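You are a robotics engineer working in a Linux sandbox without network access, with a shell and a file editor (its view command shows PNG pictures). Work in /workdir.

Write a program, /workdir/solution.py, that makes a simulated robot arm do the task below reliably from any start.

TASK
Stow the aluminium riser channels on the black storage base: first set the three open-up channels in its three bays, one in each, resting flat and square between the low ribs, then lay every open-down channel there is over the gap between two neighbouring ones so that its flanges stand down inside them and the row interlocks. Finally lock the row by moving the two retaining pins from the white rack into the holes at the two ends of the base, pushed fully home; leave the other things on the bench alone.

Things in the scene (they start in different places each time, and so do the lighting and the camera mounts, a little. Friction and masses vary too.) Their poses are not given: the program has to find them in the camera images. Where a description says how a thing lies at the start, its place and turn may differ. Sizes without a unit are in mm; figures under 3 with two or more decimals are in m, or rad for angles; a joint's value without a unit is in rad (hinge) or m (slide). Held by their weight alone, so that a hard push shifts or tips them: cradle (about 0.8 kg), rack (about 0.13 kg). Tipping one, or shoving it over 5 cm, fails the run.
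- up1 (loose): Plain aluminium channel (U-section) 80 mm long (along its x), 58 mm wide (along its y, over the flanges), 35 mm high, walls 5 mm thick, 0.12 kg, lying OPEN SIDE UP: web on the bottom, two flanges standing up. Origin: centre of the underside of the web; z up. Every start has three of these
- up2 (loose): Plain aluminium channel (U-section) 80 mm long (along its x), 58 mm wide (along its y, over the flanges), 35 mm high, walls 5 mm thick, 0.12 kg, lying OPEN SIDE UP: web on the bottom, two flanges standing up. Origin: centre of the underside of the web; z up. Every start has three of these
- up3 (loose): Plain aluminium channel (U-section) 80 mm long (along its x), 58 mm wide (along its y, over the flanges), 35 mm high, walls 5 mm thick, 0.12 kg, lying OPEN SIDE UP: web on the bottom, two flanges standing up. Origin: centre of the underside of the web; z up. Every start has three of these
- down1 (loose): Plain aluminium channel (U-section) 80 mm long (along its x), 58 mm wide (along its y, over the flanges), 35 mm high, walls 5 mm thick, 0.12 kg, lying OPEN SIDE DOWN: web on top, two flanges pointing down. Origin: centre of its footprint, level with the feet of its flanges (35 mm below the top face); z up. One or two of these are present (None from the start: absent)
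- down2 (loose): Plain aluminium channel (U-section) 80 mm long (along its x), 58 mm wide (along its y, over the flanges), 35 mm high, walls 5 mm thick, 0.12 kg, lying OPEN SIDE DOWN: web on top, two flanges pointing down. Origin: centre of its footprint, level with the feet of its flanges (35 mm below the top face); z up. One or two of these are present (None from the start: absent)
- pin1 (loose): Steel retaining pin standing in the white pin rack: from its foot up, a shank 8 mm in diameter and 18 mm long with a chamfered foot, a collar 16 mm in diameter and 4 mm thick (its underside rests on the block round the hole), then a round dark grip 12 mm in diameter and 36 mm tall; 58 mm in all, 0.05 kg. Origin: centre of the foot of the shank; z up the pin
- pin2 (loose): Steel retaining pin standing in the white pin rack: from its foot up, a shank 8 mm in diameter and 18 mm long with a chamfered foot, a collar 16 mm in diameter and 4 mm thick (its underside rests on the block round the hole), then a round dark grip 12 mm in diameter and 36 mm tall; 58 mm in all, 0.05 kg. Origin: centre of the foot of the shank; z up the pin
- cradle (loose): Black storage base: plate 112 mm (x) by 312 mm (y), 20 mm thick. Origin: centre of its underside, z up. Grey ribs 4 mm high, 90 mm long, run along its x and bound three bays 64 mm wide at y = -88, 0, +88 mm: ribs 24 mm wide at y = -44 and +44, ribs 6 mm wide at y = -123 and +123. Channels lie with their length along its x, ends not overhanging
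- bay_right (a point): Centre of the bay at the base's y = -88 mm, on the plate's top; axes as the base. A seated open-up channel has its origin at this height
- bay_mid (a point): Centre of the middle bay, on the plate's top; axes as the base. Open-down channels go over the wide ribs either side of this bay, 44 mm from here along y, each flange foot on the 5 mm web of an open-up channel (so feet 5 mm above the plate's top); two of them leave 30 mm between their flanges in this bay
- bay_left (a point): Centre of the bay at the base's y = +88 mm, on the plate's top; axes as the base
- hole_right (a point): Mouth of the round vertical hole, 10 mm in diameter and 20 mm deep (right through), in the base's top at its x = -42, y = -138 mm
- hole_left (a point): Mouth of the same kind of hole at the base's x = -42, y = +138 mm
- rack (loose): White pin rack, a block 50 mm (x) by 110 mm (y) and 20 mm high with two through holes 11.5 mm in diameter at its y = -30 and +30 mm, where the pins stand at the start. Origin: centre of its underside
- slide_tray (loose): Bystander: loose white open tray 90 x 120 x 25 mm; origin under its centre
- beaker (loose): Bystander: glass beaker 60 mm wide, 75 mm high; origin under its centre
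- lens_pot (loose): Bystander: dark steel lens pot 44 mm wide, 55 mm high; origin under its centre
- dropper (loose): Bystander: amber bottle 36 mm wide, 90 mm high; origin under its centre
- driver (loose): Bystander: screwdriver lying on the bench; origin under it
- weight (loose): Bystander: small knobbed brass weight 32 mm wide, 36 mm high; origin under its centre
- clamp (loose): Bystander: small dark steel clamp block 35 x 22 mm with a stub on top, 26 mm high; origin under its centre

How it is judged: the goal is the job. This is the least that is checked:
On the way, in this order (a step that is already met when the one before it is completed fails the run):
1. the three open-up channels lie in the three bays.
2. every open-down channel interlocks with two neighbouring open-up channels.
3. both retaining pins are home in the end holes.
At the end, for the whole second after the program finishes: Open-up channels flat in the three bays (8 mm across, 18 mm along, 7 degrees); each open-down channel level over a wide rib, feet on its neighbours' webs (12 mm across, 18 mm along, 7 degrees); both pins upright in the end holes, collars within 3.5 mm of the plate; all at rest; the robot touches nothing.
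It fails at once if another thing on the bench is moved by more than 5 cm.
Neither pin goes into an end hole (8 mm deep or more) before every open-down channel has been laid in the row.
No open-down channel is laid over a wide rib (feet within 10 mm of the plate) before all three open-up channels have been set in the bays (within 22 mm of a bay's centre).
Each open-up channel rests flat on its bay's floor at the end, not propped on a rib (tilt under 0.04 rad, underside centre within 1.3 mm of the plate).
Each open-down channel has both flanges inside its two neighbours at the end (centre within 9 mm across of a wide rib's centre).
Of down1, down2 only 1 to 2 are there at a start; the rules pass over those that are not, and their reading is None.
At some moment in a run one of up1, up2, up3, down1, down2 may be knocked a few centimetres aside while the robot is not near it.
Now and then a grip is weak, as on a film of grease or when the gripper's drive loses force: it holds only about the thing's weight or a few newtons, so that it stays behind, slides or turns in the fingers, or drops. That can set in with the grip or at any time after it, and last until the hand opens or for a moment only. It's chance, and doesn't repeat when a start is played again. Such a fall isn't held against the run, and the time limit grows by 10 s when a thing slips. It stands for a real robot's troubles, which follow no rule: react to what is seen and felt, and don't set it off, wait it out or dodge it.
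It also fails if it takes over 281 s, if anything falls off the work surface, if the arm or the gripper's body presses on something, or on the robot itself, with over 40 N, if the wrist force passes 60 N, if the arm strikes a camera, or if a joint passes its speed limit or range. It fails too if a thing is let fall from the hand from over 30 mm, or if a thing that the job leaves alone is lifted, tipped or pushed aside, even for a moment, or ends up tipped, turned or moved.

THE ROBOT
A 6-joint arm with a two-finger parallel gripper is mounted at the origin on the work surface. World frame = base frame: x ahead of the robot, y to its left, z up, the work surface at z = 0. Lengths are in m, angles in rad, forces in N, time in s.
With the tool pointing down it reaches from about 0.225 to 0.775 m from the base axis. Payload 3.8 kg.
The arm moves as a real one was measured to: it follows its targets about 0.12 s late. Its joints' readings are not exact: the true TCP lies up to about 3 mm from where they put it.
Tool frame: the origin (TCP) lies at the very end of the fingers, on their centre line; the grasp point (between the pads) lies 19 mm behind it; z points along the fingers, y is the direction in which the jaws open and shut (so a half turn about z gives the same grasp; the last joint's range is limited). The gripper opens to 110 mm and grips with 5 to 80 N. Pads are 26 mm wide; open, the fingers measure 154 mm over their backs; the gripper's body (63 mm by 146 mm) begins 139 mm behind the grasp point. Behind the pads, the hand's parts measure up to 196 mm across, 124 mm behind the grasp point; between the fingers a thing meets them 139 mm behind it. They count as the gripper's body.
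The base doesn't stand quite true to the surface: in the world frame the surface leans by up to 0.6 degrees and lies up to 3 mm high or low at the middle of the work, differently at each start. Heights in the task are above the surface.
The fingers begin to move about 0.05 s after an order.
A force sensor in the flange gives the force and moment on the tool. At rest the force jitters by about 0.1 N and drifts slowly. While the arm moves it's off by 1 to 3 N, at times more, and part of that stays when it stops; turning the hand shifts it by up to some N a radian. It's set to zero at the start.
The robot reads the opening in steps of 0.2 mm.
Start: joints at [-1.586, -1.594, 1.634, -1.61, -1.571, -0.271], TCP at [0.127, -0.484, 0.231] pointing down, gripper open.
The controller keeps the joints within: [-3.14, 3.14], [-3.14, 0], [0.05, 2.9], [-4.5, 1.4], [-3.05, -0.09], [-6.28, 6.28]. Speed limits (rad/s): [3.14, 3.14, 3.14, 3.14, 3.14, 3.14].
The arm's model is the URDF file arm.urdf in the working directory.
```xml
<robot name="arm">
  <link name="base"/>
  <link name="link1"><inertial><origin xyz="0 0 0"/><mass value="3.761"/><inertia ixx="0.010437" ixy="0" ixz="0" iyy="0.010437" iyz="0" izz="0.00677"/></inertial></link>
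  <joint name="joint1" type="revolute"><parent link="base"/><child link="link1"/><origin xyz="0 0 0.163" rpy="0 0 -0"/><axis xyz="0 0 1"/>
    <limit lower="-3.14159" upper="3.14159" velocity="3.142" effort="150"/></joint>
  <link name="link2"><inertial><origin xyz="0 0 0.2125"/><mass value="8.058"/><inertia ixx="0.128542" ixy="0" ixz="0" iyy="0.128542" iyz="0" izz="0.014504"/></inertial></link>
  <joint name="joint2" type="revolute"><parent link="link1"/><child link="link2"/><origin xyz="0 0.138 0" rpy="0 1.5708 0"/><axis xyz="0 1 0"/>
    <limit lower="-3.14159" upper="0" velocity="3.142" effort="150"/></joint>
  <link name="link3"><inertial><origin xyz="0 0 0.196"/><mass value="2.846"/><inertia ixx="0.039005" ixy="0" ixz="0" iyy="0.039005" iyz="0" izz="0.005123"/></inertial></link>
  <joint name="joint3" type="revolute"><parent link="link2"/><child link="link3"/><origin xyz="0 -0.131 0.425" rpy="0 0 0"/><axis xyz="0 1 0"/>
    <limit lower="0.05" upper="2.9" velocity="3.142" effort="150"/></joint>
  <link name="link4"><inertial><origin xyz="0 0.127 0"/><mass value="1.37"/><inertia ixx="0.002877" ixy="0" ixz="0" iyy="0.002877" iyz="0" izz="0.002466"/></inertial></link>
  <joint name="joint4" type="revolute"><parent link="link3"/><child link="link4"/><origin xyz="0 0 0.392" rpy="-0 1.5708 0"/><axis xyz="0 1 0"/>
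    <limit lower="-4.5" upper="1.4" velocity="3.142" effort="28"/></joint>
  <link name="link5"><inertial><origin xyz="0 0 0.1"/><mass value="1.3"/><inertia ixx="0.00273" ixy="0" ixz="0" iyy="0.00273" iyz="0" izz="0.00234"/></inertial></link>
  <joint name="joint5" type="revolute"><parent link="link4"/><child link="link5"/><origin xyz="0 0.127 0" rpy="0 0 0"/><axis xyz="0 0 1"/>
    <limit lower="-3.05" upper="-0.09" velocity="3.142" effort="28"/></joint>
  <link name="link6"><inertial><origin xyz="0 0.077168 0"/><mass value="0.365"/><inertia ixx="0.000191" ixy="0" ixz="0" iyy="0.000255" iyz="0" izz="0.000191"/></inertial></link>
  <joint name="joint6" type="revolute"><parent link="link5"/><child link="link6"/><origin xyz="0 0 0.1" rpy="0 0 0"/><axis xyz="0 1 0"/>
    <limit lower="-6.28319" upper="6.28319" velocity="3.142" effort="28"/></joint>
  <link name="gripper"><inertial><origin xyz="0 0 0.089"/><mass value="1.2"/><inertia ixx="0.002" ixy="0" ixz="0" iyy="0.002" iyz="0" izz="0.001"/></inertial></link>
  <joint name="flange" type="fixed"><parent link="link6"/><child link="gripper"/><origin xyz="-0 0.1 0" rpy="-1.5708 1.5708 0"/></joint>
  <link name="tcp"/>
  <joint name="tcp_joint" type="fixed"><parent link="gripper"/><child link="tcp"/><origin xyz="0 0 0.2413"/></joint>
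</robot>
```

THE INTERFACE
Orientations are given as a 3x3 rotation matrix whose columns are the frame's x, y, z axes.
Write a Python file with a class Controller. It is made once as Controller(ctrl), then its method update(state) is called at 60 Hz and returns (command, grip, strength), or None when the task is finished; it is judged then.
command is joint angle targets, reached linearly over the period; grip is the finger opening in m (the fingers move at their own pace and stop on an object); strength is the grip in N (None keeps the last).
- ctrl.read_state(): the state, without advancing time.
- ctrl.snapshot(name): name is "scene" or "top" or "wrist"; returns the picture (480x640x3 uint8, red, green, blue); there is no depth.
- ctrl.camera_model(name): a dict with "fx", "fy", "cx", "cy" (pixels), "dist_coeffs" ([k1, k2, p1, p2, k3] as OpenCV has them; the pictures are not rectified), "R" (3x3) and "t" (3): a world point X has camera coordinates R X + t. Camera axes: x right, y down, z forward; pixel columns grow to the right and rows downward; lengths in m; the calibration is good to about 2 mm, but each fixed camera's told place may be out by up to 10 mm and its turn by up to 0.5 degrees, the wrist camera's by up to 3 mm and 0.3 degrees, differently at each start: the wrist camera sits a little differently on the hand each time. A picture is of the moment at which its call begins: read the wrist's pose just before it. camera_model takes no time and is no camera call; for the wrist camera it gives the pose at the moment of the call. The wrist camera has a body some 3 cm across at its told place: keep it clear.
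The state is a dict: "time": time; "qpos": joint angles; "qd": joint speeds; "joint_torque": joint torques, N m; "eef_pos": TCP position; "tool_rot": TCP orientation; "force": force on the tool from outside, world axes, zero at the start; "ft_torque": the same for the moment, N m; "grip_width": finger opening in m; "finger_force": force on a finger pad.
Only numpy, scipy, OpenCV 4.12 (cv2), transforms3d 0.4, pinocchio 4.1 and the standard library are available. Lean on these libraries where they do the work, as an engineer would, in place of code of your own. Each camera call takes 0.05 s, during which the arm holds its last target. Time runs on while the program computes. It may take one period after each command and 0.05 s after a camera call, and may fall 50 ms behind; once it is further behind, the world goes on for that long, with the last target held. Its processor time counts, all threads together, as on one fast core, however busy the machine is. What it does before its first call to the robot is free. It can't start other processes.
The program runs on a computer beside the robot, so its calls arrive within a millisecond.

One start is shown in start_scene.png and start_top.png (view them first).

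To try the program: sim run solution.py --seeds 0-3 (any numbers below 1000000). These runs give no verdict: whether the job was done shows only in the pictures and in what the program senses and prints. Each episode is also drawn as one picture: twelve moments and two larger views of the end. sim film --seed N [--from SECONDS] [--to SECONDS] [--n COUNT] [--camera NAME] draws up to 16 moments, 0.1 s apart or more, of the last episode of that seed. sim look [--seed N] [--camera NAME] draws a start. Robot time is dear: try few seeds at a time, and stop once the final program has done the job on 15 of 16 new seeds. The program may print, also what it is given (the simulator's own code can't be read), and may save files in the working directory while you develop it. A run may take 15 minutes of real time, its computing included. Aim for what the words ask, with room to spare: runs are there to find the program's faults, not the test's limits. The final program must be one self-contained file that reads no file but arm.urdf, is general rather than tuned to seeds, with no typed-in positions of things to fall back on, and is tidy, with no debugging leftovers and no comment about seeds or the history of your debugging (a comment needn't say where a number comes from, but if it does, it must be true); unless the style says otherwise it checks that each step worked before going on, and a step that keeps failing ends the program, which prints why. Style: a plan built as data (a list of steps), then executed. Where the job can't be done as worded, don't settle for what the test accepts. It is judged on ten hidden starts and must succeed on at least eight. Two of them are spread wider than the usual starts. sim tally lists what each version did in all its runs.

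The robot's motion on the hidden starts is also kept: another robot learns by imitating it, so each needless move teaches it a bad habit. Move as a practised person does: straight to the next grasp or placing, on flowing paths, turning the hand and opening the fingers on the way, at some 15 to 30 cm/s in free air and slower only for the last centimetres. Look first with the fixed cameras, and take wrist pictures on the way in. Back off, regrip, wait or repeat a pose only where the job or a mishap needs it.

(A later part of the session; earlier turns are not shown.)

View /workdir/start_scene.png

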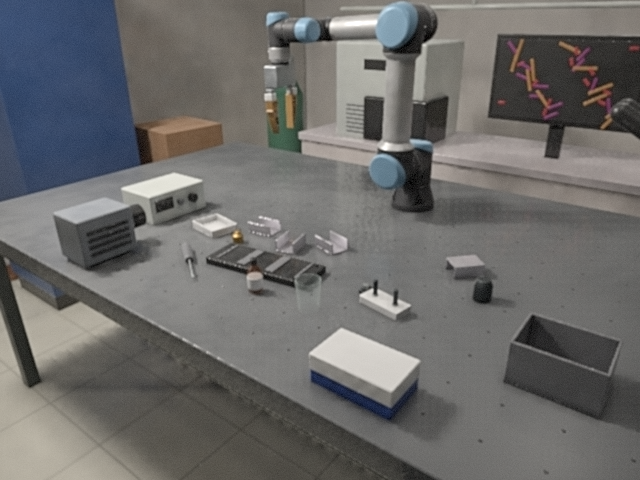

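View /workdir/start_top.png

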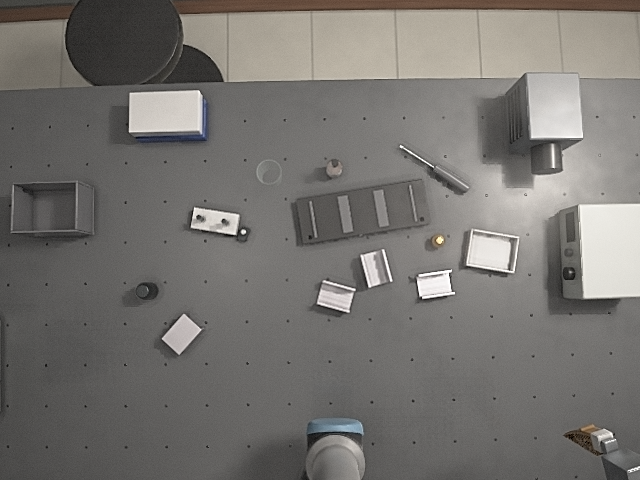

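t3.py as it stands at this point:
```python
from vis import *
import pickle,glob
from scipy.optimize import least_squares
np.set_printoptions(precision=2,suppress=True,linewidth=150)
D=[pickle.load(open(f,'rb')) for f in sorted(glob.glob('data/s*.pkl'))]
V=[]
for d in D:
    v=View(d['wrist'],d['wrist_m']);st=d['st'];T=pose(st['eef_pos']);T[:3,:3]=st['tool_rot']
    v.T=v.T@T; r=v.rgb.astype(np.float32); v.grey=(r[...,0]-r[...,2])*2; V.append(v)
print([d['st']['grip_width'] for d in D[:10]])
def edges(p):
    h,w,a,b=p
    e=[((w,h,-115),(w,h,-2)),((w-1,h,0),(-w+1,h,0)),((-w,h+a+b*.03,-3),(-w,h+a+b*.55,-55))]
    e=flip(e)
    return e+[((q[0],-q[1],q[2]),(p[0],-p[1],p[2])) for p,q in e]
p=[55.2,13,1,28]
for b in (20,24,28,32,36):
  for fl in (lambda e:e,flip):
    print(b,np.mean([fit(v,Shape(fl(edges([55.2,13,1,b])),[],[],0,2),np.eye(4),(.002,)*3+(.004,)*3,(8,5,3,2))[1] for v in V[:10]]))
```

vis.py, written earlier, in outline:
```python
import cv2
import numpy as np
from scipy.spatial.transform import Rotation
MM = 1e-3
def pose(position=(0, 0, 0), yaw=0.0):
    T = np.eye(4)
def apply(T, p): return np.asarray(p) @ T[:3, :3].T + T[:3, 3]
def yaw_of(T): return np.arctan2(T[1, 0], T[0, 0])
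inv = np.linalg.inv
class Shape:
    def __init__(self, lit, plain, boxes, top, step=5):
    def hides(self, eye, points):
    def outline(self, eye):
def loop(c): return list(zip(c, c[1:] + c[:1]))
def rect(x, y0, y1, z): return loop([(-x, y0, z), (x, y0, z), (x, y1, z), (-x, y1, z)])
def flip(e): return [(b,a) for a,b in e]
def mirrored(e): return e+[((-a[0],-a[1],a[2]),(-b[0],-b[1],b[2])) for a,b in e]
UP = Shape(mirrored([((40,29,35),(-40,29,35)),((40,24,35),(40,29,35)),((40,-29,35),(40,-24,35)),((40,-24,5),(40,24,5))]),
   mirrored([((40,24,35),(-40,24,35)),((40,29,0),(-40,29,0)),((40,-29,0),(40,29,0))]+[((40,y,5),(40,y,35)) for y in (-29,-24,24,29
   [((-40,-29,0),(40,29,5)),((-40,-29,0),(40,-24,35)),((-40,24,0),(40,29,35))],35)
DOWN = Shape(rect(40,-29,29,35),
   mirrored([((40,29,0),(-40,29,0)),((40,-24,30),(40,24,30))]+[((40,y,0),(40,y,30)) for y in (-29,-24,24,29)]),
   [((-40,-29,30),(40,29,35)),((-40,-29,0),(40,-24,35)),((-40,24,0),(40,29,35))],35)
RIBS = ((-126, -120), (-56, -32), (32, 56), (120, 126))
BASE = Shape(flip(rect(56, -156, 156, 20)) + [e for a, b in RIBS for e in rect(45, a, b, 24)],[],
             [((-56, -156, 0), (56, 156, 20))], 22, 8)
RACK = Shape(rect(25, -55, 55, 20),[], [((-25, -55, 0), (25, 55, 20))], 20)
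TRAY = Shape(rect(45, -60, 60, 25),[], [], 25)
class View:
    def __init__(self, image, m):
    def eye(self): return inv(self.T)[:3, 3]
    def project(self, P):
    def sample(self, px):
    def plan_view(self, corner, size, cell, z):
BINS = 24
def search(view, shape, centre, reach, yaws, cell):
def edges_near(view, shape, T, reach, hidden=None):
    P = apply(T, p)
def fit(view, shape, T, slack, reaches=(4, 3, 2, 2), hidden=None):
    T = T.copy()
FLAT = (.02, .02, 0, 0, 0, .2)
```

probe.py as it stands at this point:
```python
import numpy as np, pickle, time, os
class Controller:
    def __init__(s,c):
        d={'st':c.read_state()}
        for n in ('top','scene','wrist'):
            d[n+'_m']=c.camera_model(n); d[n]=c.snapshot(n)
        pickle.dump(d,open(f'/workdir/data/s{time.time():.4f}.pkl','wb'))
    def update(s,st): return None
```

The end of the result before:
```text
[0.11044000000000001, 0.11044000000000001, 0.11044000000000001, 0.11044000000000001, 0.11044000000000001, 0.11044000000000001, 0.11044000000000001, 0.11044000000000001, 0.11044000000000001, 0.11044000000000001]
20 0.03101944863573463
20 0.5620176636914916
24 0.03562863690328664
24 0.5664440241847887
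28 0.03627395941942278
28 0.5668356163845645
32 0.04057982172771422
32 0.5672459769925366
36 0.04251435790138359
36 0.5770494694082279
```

```bash
cd /workdir; sed -i '/^p=\[55/,$d; s/^    e=flip(e)//' t3.py; cat >> t3.py <<'E'
for b in (40,44,48,52,56):
    print(b,np.mean([fit(v,Shape((edges([55.2,13,1,b])),[],[],0,2),np.eye(4),(.002,)*3+(.004,)*3,(8,5,3,2))[1] for v in V[:10]]))
im=cv2.resize(V[8].rgb,None,fx=3,fy=3,interpolation=cv2.INTER_CUBIC)
v=V[8]
# back edge: first orange row per column, back-projected on the plane x=-13
for v in V[8],V[1]:
  Ti=inv(v.T)
  for u in range(230,20,-15):
    r=np.argmax(v.grey[255:,u]>45)+255-.5
    d=Ti[:3,:3]@inv(v.K)@[u,r,1]; print((v.eye+d*(-.013-v.eye[0])/d[0])[1:]*1e3,end='')
  print()
E
python3 t3.py
```

```text
[0.11044000000000001, 0.11044000000000001, 0.11044000000000001, 0.11044000000000001, 0.11044000000000001, 0.11044000000000001, 0.11044000000000001, 0.11044000000000001, 0.11044000000000001, 0.11044000000000001]
40 0.6212168893472261
44 0.7224159420619964
48 0.6751830977859141
52 0.6111809959197674
56 0.5685398316434881
[56.83 -3.85][ 62.81 -12.38][ 67.57 -23.31][ 72.3  -31.88][ 75.83 -42.29][ 79.86 -49.44][ 82.33 -59.23][ 84.96 -67.12][ 87.38 -74.34][ 90.41 -79.36][ 93.68 -83.32][ 90.51 -98.01][  91.95 -103.48][  92.26 -110.14]
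[56.14 -7.37][ 62.07 -15.64][ 67.19 -24.82][ 71.91 -33.28][ 75.43 -43.56][ 79.03 -51.74][ 82.34 -59.27][ 84.97 -67.15][ 86.58 -76.09][ 89.2  -81.81][ 92.86 -84.89][ 90.52 -98.05][  91.26 -104.68][  91.59 -111.23]
```

```bash
cd /workdir; sed -i '/^def edges/,$d; /grip_width/d' t3.py; cat >> t3.py <<'E'
def edges(p):
    h,w,z0,h2,a,b,c=p
    e=[((w,h2,-115),(w,h,z0-2)),((w-1,h,z0),(-w+1,h,z0)),((-w,a,-4),(-w,b,-30)),((-w,b,-30),(-w,c,-60))]
    return e+[((q[0],-q[1],q[2]),(p[0],-p[1],p[2])) for p,q in e]
p=np.array([55.2,13,0,55.2,57.5,70.5,82.5])
for it in range(5):
    S=Shape(edges(p),[],[],0,2)
    F=[fit(v,S,np.eye(4),(.002,)*3+(.003,)*3,(8,5,3,2,2)) for v in V]
    X=np.array([np.r_[T[:3,3]*1e3,np.degrees(Rotation.from_matrix(T[:3,:3]).as_rotvec())] for T,q in F])
    print(p,np.mean([q for T,q in F]),min(q for T,q in F),X.mean(0),X.std(0))
    obs=[]
    for v,(T,q) in zip(V,F):
        P,px,n,off,w,_=edges_near(v,S,T,2); obs.append((v,T,px+n*off[:,None],n,w))
    n0=len(S.points); cnt=[max(1,round(np.linalg.norm(np.subtract(a,b))/2)) for a,b in edges(p)]
    def res(x):
        pp=np.r_[55.2,13,0,x]
        pts=np.vstack([np.array(a)+np.outer((np.arange(n)+.5)/n,np.subtract(b,a)) for (a,b),n in zip(edges(pp),cnt)])*MM
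        return np.concatenate([((v.project(apply(T,pts))-u)*n).sum(1)*w for v,T,u,n,w in obs if len(u)==n0])
    r=least_squares(res,p[3:],loss='cauchy',f_scale=.5); p[3:]=r.x; print(len(r.fun)/n0,np.std(r.fun))
print(X[:12])
E
python3 t3.py
```

```text
[55.2 13.   0.  55.2 57.5 70.5 82.5] 0.7524539981863007 0.6237134973990047 [-0.36 -0.99 -0.63 -0.01  0.01  0.05] [1.33 1.21 1.24 0.12 0.07 0.09]
40.0 0.3527273836836186
[55.2  13.    0.   55.21 57.42 70.44 82.46] 0.7546287029336264 0.6343074188162384 [-0.37 -0.99 -0.58 -0.01  0.    0.05] [1.33 1.21 1.25 0.12 0.07 0.09]
40.0 0.35035083870176187
[55.2  13.    0.   55.22 57.35 70.42 82.43] 0.7536659932228181 0.637555994952962 [-0.38 -0.99 -0.55 -0.01 -0.    0.05] [1.33 1.21 1.25 0.12 0.07 0.09]
40.0 0.35060381479432046
[55.2  13.    0.   55.22 57.31 70.4  82.41] 0.7539038560162994 0.6339088767135697 [-0.38 -0.99 -0.53 -0.01 -0.    0.05] [1.33 1.21 1.26 0.12 0.07 0.09]
40.0 0.35037675179300015
[55.2  13.    0.   55.22 57.3  70.36 82.41] 0.7550724516974885 0.645368952397812 [-0.38 -0.99 -0.51 -0.01 -0.01  0.06] [1.33 1.2  1.25 0.12 0.07 0.09]
40.0 0.3504358361592233
[[ 1.08 -1.77 -0.83 -0.19 -0.03 -0.01]
 [ 0.69  0.92 -0.58 -0.07  0.07  0.01]
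 [-0.8  -0.87 -1.67 -0.13 -0.01 -0.04]
 [ 1.62 -1.47  0.54  0.14 -0.02  0.02]
 [-1.32 -1.3   0.97 -0.06  0.01  0.  ]
 [-2.59 -1.75  0.86  0.11 -0.    0.05]
 [-0.41 -0.26 -1.25 -0.01  0.09 -0.12]
 [-0.6  -2.15 -3.2  -0.07  0.1   0.01]
 [ 0.13 -0.31 -0.86  0.14  0.05  0.05]
 [-0.78 -2.42 -0.33  0.14 -0.1   0.04]
 [ 1.21  0.87  1.57 -0.17 -0.11  0.08]
 [ 1.66 -2.46  0.09  0.19  0.03  0.11]]
```

```bash
cd /workdir; cat > v1.py <<'E'
from vis import *
import pinocchio as pin, pickle, time, os
np.set_printoptions(precision=4,suppress=True,linewidth=170)
PERIOD=1/60
FLIP=np.diag([1.,-1,-1])
def wrap(a,p=2*np.pi): return (a+p/2)%p-p/2
def fingers():
    e=[((13,55.2,-115),(13,55.2,-2)),((12,55.2,0),(-12,55.2,0)),((-13,57.3,-4),(-13,70.4,-30)),((-13,70.4,-30),(-13,82.4,-60))]
    return Shape(e+[((q[0],-q[1],q[2]),(p[0],-p[1],p[2])) for p,q in e],[],[],0,2)
def ease(t,dur,ramp):
    up=lambda t: t/2-ramp/(2*np.pi)*np.sin(np.pi*t/ramp)
    if t<=0: return 0.
    if t>=dur: return 1.
    if t<ramp: return up(t)/(dur-ramp)
    if t>dur-ramp: return 1-up(dur-t)/(dur-ramp)
    return (t-ramp/2)/(dur-ramp)
class Controller:
    def __init__(s,c):
        s.model=pin.buildModelFromUrdf('arm.urdf');s.data=s.model.createData();s.f=s.model.getFrameId('tcp')
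        s.c=c;s.st=c.read_state();s.q=np.array(s.st['qpos'])
        s.goal=np.r_[s.st['eef_pos'],yaw_of(s.st['tool_rot'])];s.moves=[];s.t=0;s.grip=.11;s.force=30
        s.log=[];s.pics=[];s.fix=np.eye(4);s.g=s.run();s.tag=''
    def cmd(s): return s.goal-sum((1-ease(s.t-t0,d,r))*x for t0,d,r,x in s.moves)
    def glide(s,to,speed,ramp=.35):
        d=np.where(np.isnan(to),0,np.array(to)-s.goal)
        dur=max(np.linalg.norm(d[:3])/speed,abs(d[3])/1.4,ramp)+ramp
        s.moves.append((s.t,dur,ramp,d));s.goal=s.goal+d;return s.t+dur
    def until(s,t):
        while s.t<t: yield
    def update(s,st):
        s.st=st
        try: next(s.g)
        except StopIteration:
            pickle.dump((s.log,s.pics),open(f'/workdir/data/r{time.time():.0f}.pkl','wb'));return None
        s.t+=PERIOD;x=s.cmd();M=pin.SE3(pose(yaw=x[3])[:3,:3]@FLIP,x[:3])
        for _ in range(3):
            pin.framesForwardKinematics(s.model,s.data,s.q)
            e=pin.log6(s.data.oMf[s.f].actInv(M)).vector
            s.q=s.q+np.linalg.solve(pin.computeFrameJacobian(s.model,s.data,s.q,s.f),e)
        s.log.append((st,x,s.grip,s.tag,s.q))
        return s.q,s.grip,s.force
    def tool(s):
        st=s.c.read_state();T=pose(st['eef_pos']);T[:3,:3]=st['tool_rot'];return T
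    def wrist(s,name,**k):
        T=s.tool();m=s.c.camera_model('wrist');im=s.c.snapshot('wrist');v=View(im,m)
        v.T=v.T@T@s.fix@inv(T);v.tool=T
        s.pics.append(dict(name=name,im=im,m=m,tool=T,fix=s.fix,w=s.st['grip_width'],t=s.st['time'],**k));return v
    def run(s):
        N=np.nan
        v=s.wrist('cal');v.T=v.T@v.tool;r=v.rgb.astype(np.float32);v.grey=(r[...,0]-r[...,2])*2
        s.fix,q=fit(v,fingers(),np.eye(4),(.002,)*3+(.003,)*3,(8,5,3,2,2));print('fix',s.fix[:3,3],q)
        v=View(s.c.snapshot('top'),s.c.camera_model('top'))
        Y=np.radians(np.arange(0,180,6))
        def sweep(shape,Y=Y):
            return sorted([f for x in (.3,.6) for y in (-.45,-.15,.15,.45) for f in search(v,shape,np.array([x,y,0]),.155,Y,.003)[:6]],key=lambda f:-f[0])
        B,RK,TR=[max([fit(v,sh,T,FLAT,(3,2,2)) for _,T in sweep(sh,np.radians(np.arange(0,180,3)) if sh is BASE else Y)[:4]],key=lambda f:f[1])[0] for sh in (BASE,RACK,TRAY)]
        if B[0,0]<0: B=B@pose(yaw=np.pi)
        ch=[]
        for q,T in sorted(sweep(UP)+sweep(DOWN),key=lambda f:-f[0]):
            if q>.61 and all(np.linalg.norm((T-U)[:2,3])>.05 for U in [B,RK,TR]+[u for _,u in ch]):
                a,b=fit(v,UP,T,FLAT,(3,2,2)),fit(v,DOWN,T,FLAT,(3,2,2))
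                g=np.stack(np.meshgrid(np.arange(-35,36,2.5),np.arange(-24,25,2.),[35.]),-1)[:,:,0]*MM
                x=v.sample(v.project(apply(b[0],g)))
                ch.append((DOWN,b[0]) if x.std()/x.mean()<.06 else (UP,a[0]))
        ups=sorted([T for k,T in ch if k is UP],key=lambda T:T[1,3]);dn=sorted([T for k,T in ch if k is DOWN],key=lambda T:T[1,3])
        plan=[(UP,T,(0,y,.02)) for T,y in zip(ups,(-.088,0,.088))]+[(DOWN,T,(0,y,.025)) for T,y in zip(dn,(-.044,.044))]
        plan+=[('pin',y,(-.042,np.sign(y)*.138,.002)) for y in (-.03,.03)]
        S6=(.01,.01,.004,.005,.005,.1)
        def near(y): return s.goal[3]+wrap(y-s.goal[3],np.pi)
        for sh,T,slot in plan:
            ispin=sh=='pin'
            s.tag='go'
            e=s.glide([N,N,.105,N],.25,.3)
            if s.cmd()[2]<.1: yield from s.until(e-.33)
            if ispin: off=pose((0,T,.002));T=RK@off;yaw=near(yaw_of(B)+np.pi/2);h=.028
            else: yaw=near(yaw_of(T));h=.011
            e=s.glide([T[0,3],T[1,3],N,yaw],.27,.4)
            yield from s.until(s.t+.3);s.grip=.035 if ispin else .072
            yield from s.until(e-.25)
            for k in range(3):
                v=s.wrist('pick%d'%k,kind='pin' if ispin else 'up' if sh is UP else 'down',T=RK if ispin else T);t0=time.process_time()
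                if ispin:
                    if k==0: RK=search(v,RACK,RK[:3,3],.04,yaw_of(RK)+np.radians([-3,0,3]),.002)[0][1]
                    RK,q=fit(v,RACK,RK,S6);T=RK@off
                else:
                    if k==0: T=search(v,sh,T[:3,3],.06,Y,.002)[0][1]
                    T,q=fit(v,sh,T,S6);yaw=near(yaw_of(T))
                print('pick',k,T[:3,3]*1e3,np.degrees(yaw_of(T)).round(2),round(q,2),round(time.process_time()-t0,3))
                e=s.glide([T[0,3],T[1,3],N,yaw],.15,.2)
                if k==0:
                    yield from s.until(s.t+.15);e=s.glide([N,N,.07 if ispin else .05,N],.15,.3);yield from s.until(e-.25)
                if k==1: yield from s.until(e+.4)
            s.tag='down'
            e=s.glide([N,N,T[2,3]+h,N],.1,.25);yield from s.until(e+.1)
            s.tag='close';s.grip=0;yield from s.until(s.t+.6)
            held=inv(s.tool())@T
            print('width',s.st['grip_width'],s.st['finger_force'],held[:3,3]*1e3)
            s.tag='carry'
            e=s.glide([N,N,.1+h,N],.25,.3);yield from s.until(e-.33)
            P=apply(B,slot);yaw=near(yaw_of(B)+ispin*np.pi/2)
            e=s.glide([P[0],P[1],N,yaw],.27,.4);yield from s.until(e-.25)
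            for k in range(3):
                v=s.wrist('place%d'%k,kind='pin' if ispin else 'up' if sh is UP else 'down',T=B,held=held,slot=slot)
                if k==0 and T is not None and slot[1]==-.088: B=search(v,BASE,B[:3,3],.04,yaw_of(B)+np.radians([-1.5,0,1.5]),.002)[0][1]
                B,q=fit(v,BASE,B,S6);P=apply(B,slot);yaw=near(yaw_of(B)+ispin*np.pi/2)
                print('place',k,P*1e3,np.degrees(yaw_of(B)).round(2),B[:2,2],round(q,2))
                e=s.glide([P[0],P[1],N,yaw],.15,.2)
                if k==0:
                    yield from s.until(s.t+.15);e=s.glide([N,N,(.06 if sh is not DOWN else .07)+h,N],.15,.3);yield from s.until(e-.25)
                if k==1: yield from s.until(e+.4)
            s.tag='lower'
            e=s.glide([N,N,P[2]+h+(.024 if ispin else .006),N],.1,.25);yield from s.until(e)
            f0=s.st['force'].copy();s.tag='creep'
            while s.st['force'][2]-f0[2]<4 and s.goal[2]>P[2]+h-.008:
                s.goal[2]-=.015*PERIOD;yield
            print('contact',(s.st['eef_pos'][2]-P[2]-h)*1e3,s.st['force']-f0)
            s.tag='stop';s.goal[2]=s.st['eef_pos'][2];yield from s.until(s.t+.3)
            s.tag='open';s.grip=.03 if ispin else .068;yield from s.until(s.t+.4)
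            s.tag='up';e=s.glide([N,N,.105,N],.25,.3);yield from s.until(e-.2)
            s.wrist('after',kind='pin' if ispin else 'up' if sh is UP else 'down',T=B,slot=slot)
        yield from s.until(s.t+.5)
E
cat vis.py <(grep -v '^from vis' v1.py) > probe.py; time sim run probe.py --seeds 1; ls pics
```

```text
seed 1: ran (73.41 s, 0.62 s of it while the program computed)
  peaks (forces smoothed over 0.04 s; joint_speed as a share of its limit): {'wrist_N': 51.0, 'joint_speed': 0.58}
  printed:
    fix [ 0.0006  0.001  -0.0008] 0.6894255836725475
    pick 0 [ 498.1535 -338.8762   -0.1978] 44.52 0.75 0.04
    pick 1 [ 498.1512 -339.7052   -0.3413] 44.39 0.96 0.012
    pick 2 [ 498.0661 -339.8706   -0.5249] 44.38 0.96 0.008
    width 0.05588 30.000081939842858 [ 0.0267  0.0113 11.0344]
    place 0 [ 633.5465 -138.7078   20.5051] 8.75 [0.     0.0007] 0.42
    place 1 [ 632.341  -139.4527   19.9068] 8.17 [-0.0022 -0.001 ] 0.43
    place 2 [ 632.598  -139.584    19.9595] 8.06 [-0.0043 -0.0023] 0.37
    contact -1.6152970178640973 [-0.1879  0.7552  4.4547]
    pick 0 [ 415.4035 -259.4845   -0.2765] 132.73 0.83 0.028
    pick 1 [ 414.8182 -259.3999   -0.4633] 132.63 0.9 0.008
    pick 2 [ 414.7153 -259.4482   -0.2203] 132.63 0.88 0.008
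    width 0.05588 30.000067771377417 [-0.012  -0.0079 11.0338]
    place 0 [620.3158 -51.8942  21.2489] 8.22 [-0.0059 -0.0002] 0.38
    place 1 [620.5357 -52.4029  21.4948] 8.25 [-0.0072  0.0006] 0.37
    place 2 [620.9987 -51.9584  19.8962] 8.23 [-0.0086 -0.0023] 0.4
    contact -1.9043503874913645 [-2.7032 -0.3952  7.9577]
    pick 0 [414.7622 249.3285  -1.3968] 143.91 0.92 0.036
    pick 1 [415.1045 249.3103  -1.7132] 143.95 0.93 0.008
    pick 2 [415.235  249.0969  -1.5194] 143.94 0.93 0.012
    width 0.056100000000000004 29.999996423721313 [-0.0232  0.028  11.0346]
    place 0 [608.5458  36.1347  18.3043] 8.82 [-0.0065 -0.0024] 0.42
    place 1 [607.9713  35.7663  18.8207] 8.86 [-0.0044 -0.0033] 0.47
    place 2 [607.9235  35.6719  19.0393] 8.84 [-0.0022 -0.0044] 0.5
    contact -1.9365903096830173 [-1.1832 -0.2955  5.6467]
    pick 0 [442.8085 -93.7301  -0.9145] 119.29 0.81 0.032
    pick 1 [442.2487 -93.8373  -1.3325] 119.32 0.95 0.008
    pick 2 [442.2865 -94.1002  -1.372 ] 119.33 0.95 0.008
    width 0.056100000000000004 29.99998114333721 [-0.0092  0.0048 11.0366]
    place 0 [626.8166 -95.4133  25.2775] 8.31 [-0.0032 -0.004 ] 0.27
    place 1 [626.0779 -95.0911  23.18  ] 8.88 [-0.0018 -0.0054] 0.43
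    place 2 [626.0493 -95.4982  23.526 ] 8.81 [-0.0001 -0.0059] 0.41
    contact -1.1072076292110293 [-0.9689 -0.7398  4.0182]
    pick 0 [471.8306  30.2058  -1.5889] 119.13 0.93 0.028
    pick 1 [471.8886  30.2225  -1.8138] 119.07 0.92 0.008
    pick 2 [471.9742  29.9368  -1.7581] 119.07 0.9 0.008
    width 0.05742 7.165763899683952 [ 0.003  -0.0292 11.023 ]
    place 0 [613.9606  -7.6237  24.2464] 8.83 [-0.0001 -0.0043] 0.47
    place 1 [614.0703  -7.8227  24.1544] 8.85 [ 0.0001 -0.0033] 0.46
    place 2 [613.8939  -7.9604  24.065 ] 8.8 [ 0.0001 -0.0021] 0.46
    contact -6.183958092090956 [-0.5873 -0.681   1.6518]
    pick 0 [600.7698 267.2021   2.4203] 150.59 0.83 0.016
    pick 1 [601.1449 267.147    2.3358] 150.58 0.69 0.008
    pick 2 [601.0956 267.1152   2.893 ] 150.42 0.65 0.004
    width 0.00726 29.999975580722094 [ 0.03   -0.0077 28.039 ]
    place 0 [ 597.7103 -193.8365    1.3573] 8.8 [ 0.0002 -0.0021] 0.42
    place 1 [ 596.4686 -192.7799    2.1566] 8.75 [ 0.0005 -0.0015] 0.43
    place 2 [ 596.9148 -194.3191    2.1547] 8.81 [ 0.0008 -0.0022] 0.45
    contact 0.9599928836788486 [-1.3071 -0.1527  5.0773]
    pick 0 [569.8041 215.0483   3.6356] 150.6 0.9 0.016
    pick 1 [570.6843 215.2076   2.5698] 150.58 0.94 0.004
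    pick 2 [570.758  215.0723   2.3366] 150.59 0.89 0.004
    width 0.0074800000000000005 29.999997731647454 [-0.0099  0.0009 28.0488]
    place 0 [553.5644  78.3374   3.4734] 9.02 [ 0.0007 -0.0018] 0.09
    place 1 [554.2069  79.1907   3.1914] 9.33 [ 0.0006 -0.0017] 0.19
    place 2 [553.9123  79.3942   2.1737] 8.73 [ 0.0005 -0.0017] 0.19
    contact 18.00100381095482 [-1.2176 -0.5562  5.7102]
seed 1 drawn, picture: /workdir/pics/film_43_1.png
1 run
film_43_1.png
look_1.png
look_2.png
look_3.png
look_4.png
look_5.png

real	3m40.695s
user	0m0.063s
sys	0m0.023s
```

View /workdir/pics/film_43_1.png

```bash
cd /workdir; cat > t4.py <<'E'
from vis import *
import pickle,glob
log,pics=pickle.load(open(sorted(glob.glob('data/r*.pkl'))[-1],'rb'))
print([(i,p['name']) for i,p in enumerate(pics)])
def m(ids,f): cv2.imwrite(f,np.vstack([np.hstack([pics[i]['im'] for i in ids[k:k+3]]) for k in range(0,len(ids),3)])[:,:,::-1])
m([1,2,4,5,7,19,23,26,33,34,35,28],'m0.png'); m([36,37,38,39,40,41,42,44,46,47,48,49],'m1.png')
E
python3 t4.py
```

View /workdir/m0.png

View /workdir/m1.png

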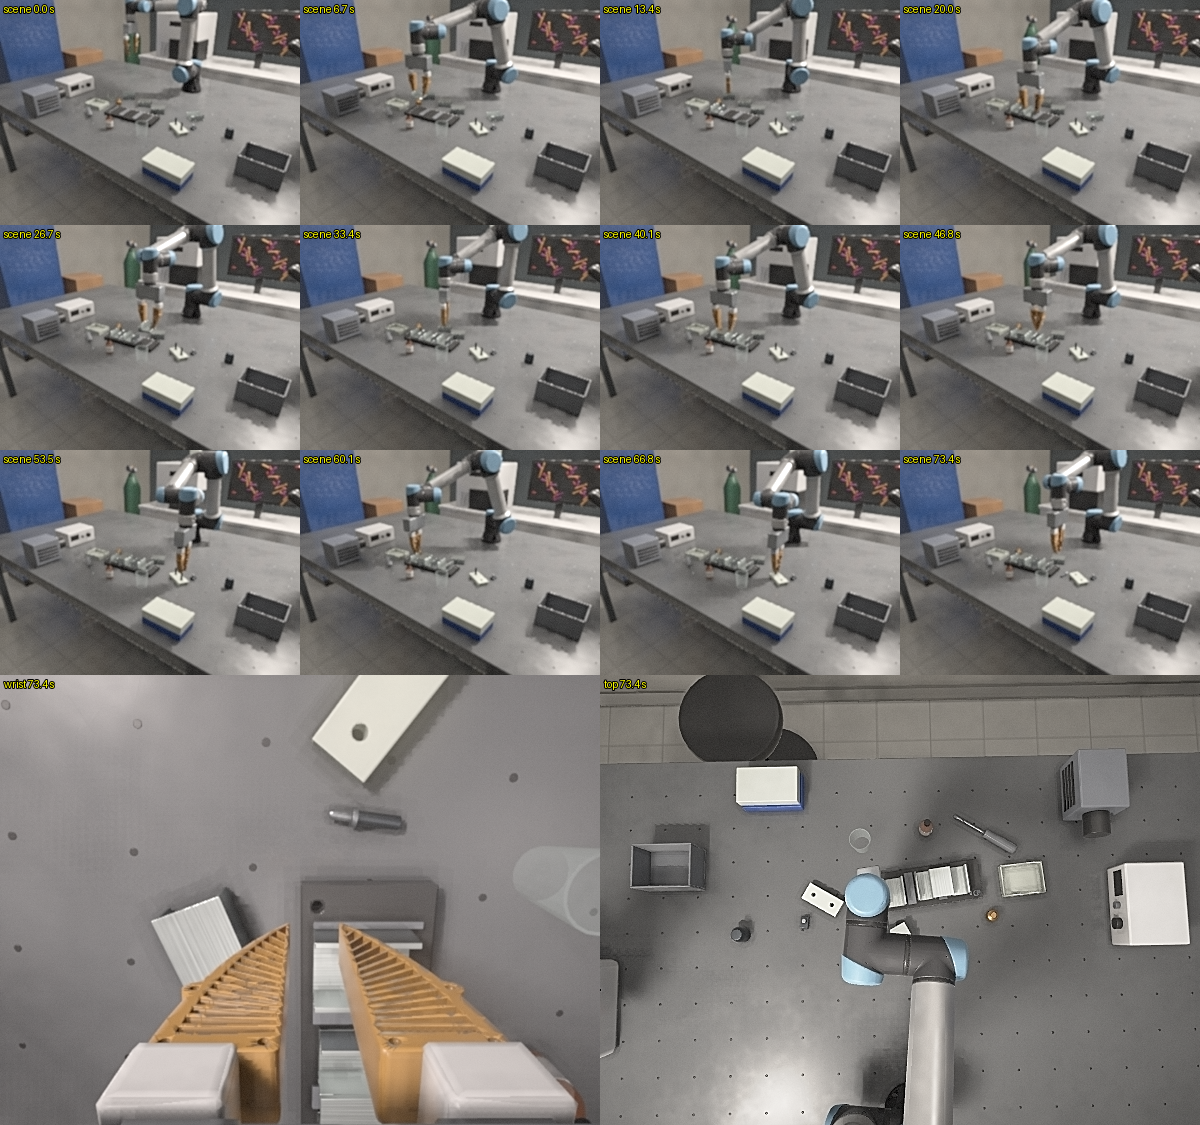

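```text
[(0, 'cal'), (1, 'pick0'), (2, 'pick1'), (3, 'pick2'), (4, 'place0'), (5, 'place1'), (6, 'place2'), (7, 'after'), (8, 'pick0'), (9, 'pick1'), (10, 'pick2'), (11, 'place0'), (12, 'place1'), (13, 'place2'), (14, 'after'), (15, 'pick0'), (16, 'pick1'), (17, 'pick2'), (18, 'place0'), (19, 'place1'), (20, 'place2'), (21, 'after'), (22, 'pick0'), (23, 'pick1'), (24, 'pick2'), (25, 'place0'), (26, 'place1'), (27, 'place2'), (28, 'after'), (29, 'pick0'), (30, 'pick1'), (31, 'pick2'), (32, 'place0'), (33, 'place1'), (34, 'place2'), (35, 'after'), (36, 'pick0'), (37, 'pick1'), (38, 'pick2'), (39, 'place0'), (40, 'place1'), (41, 'place2'), (42, 'after'), (43, 'pick0'), (44, 'pick1'), (45, 'pick2'), (46, 'place0'), (47, 'place1'), (48, 'place2'), (49, 'after')]
```

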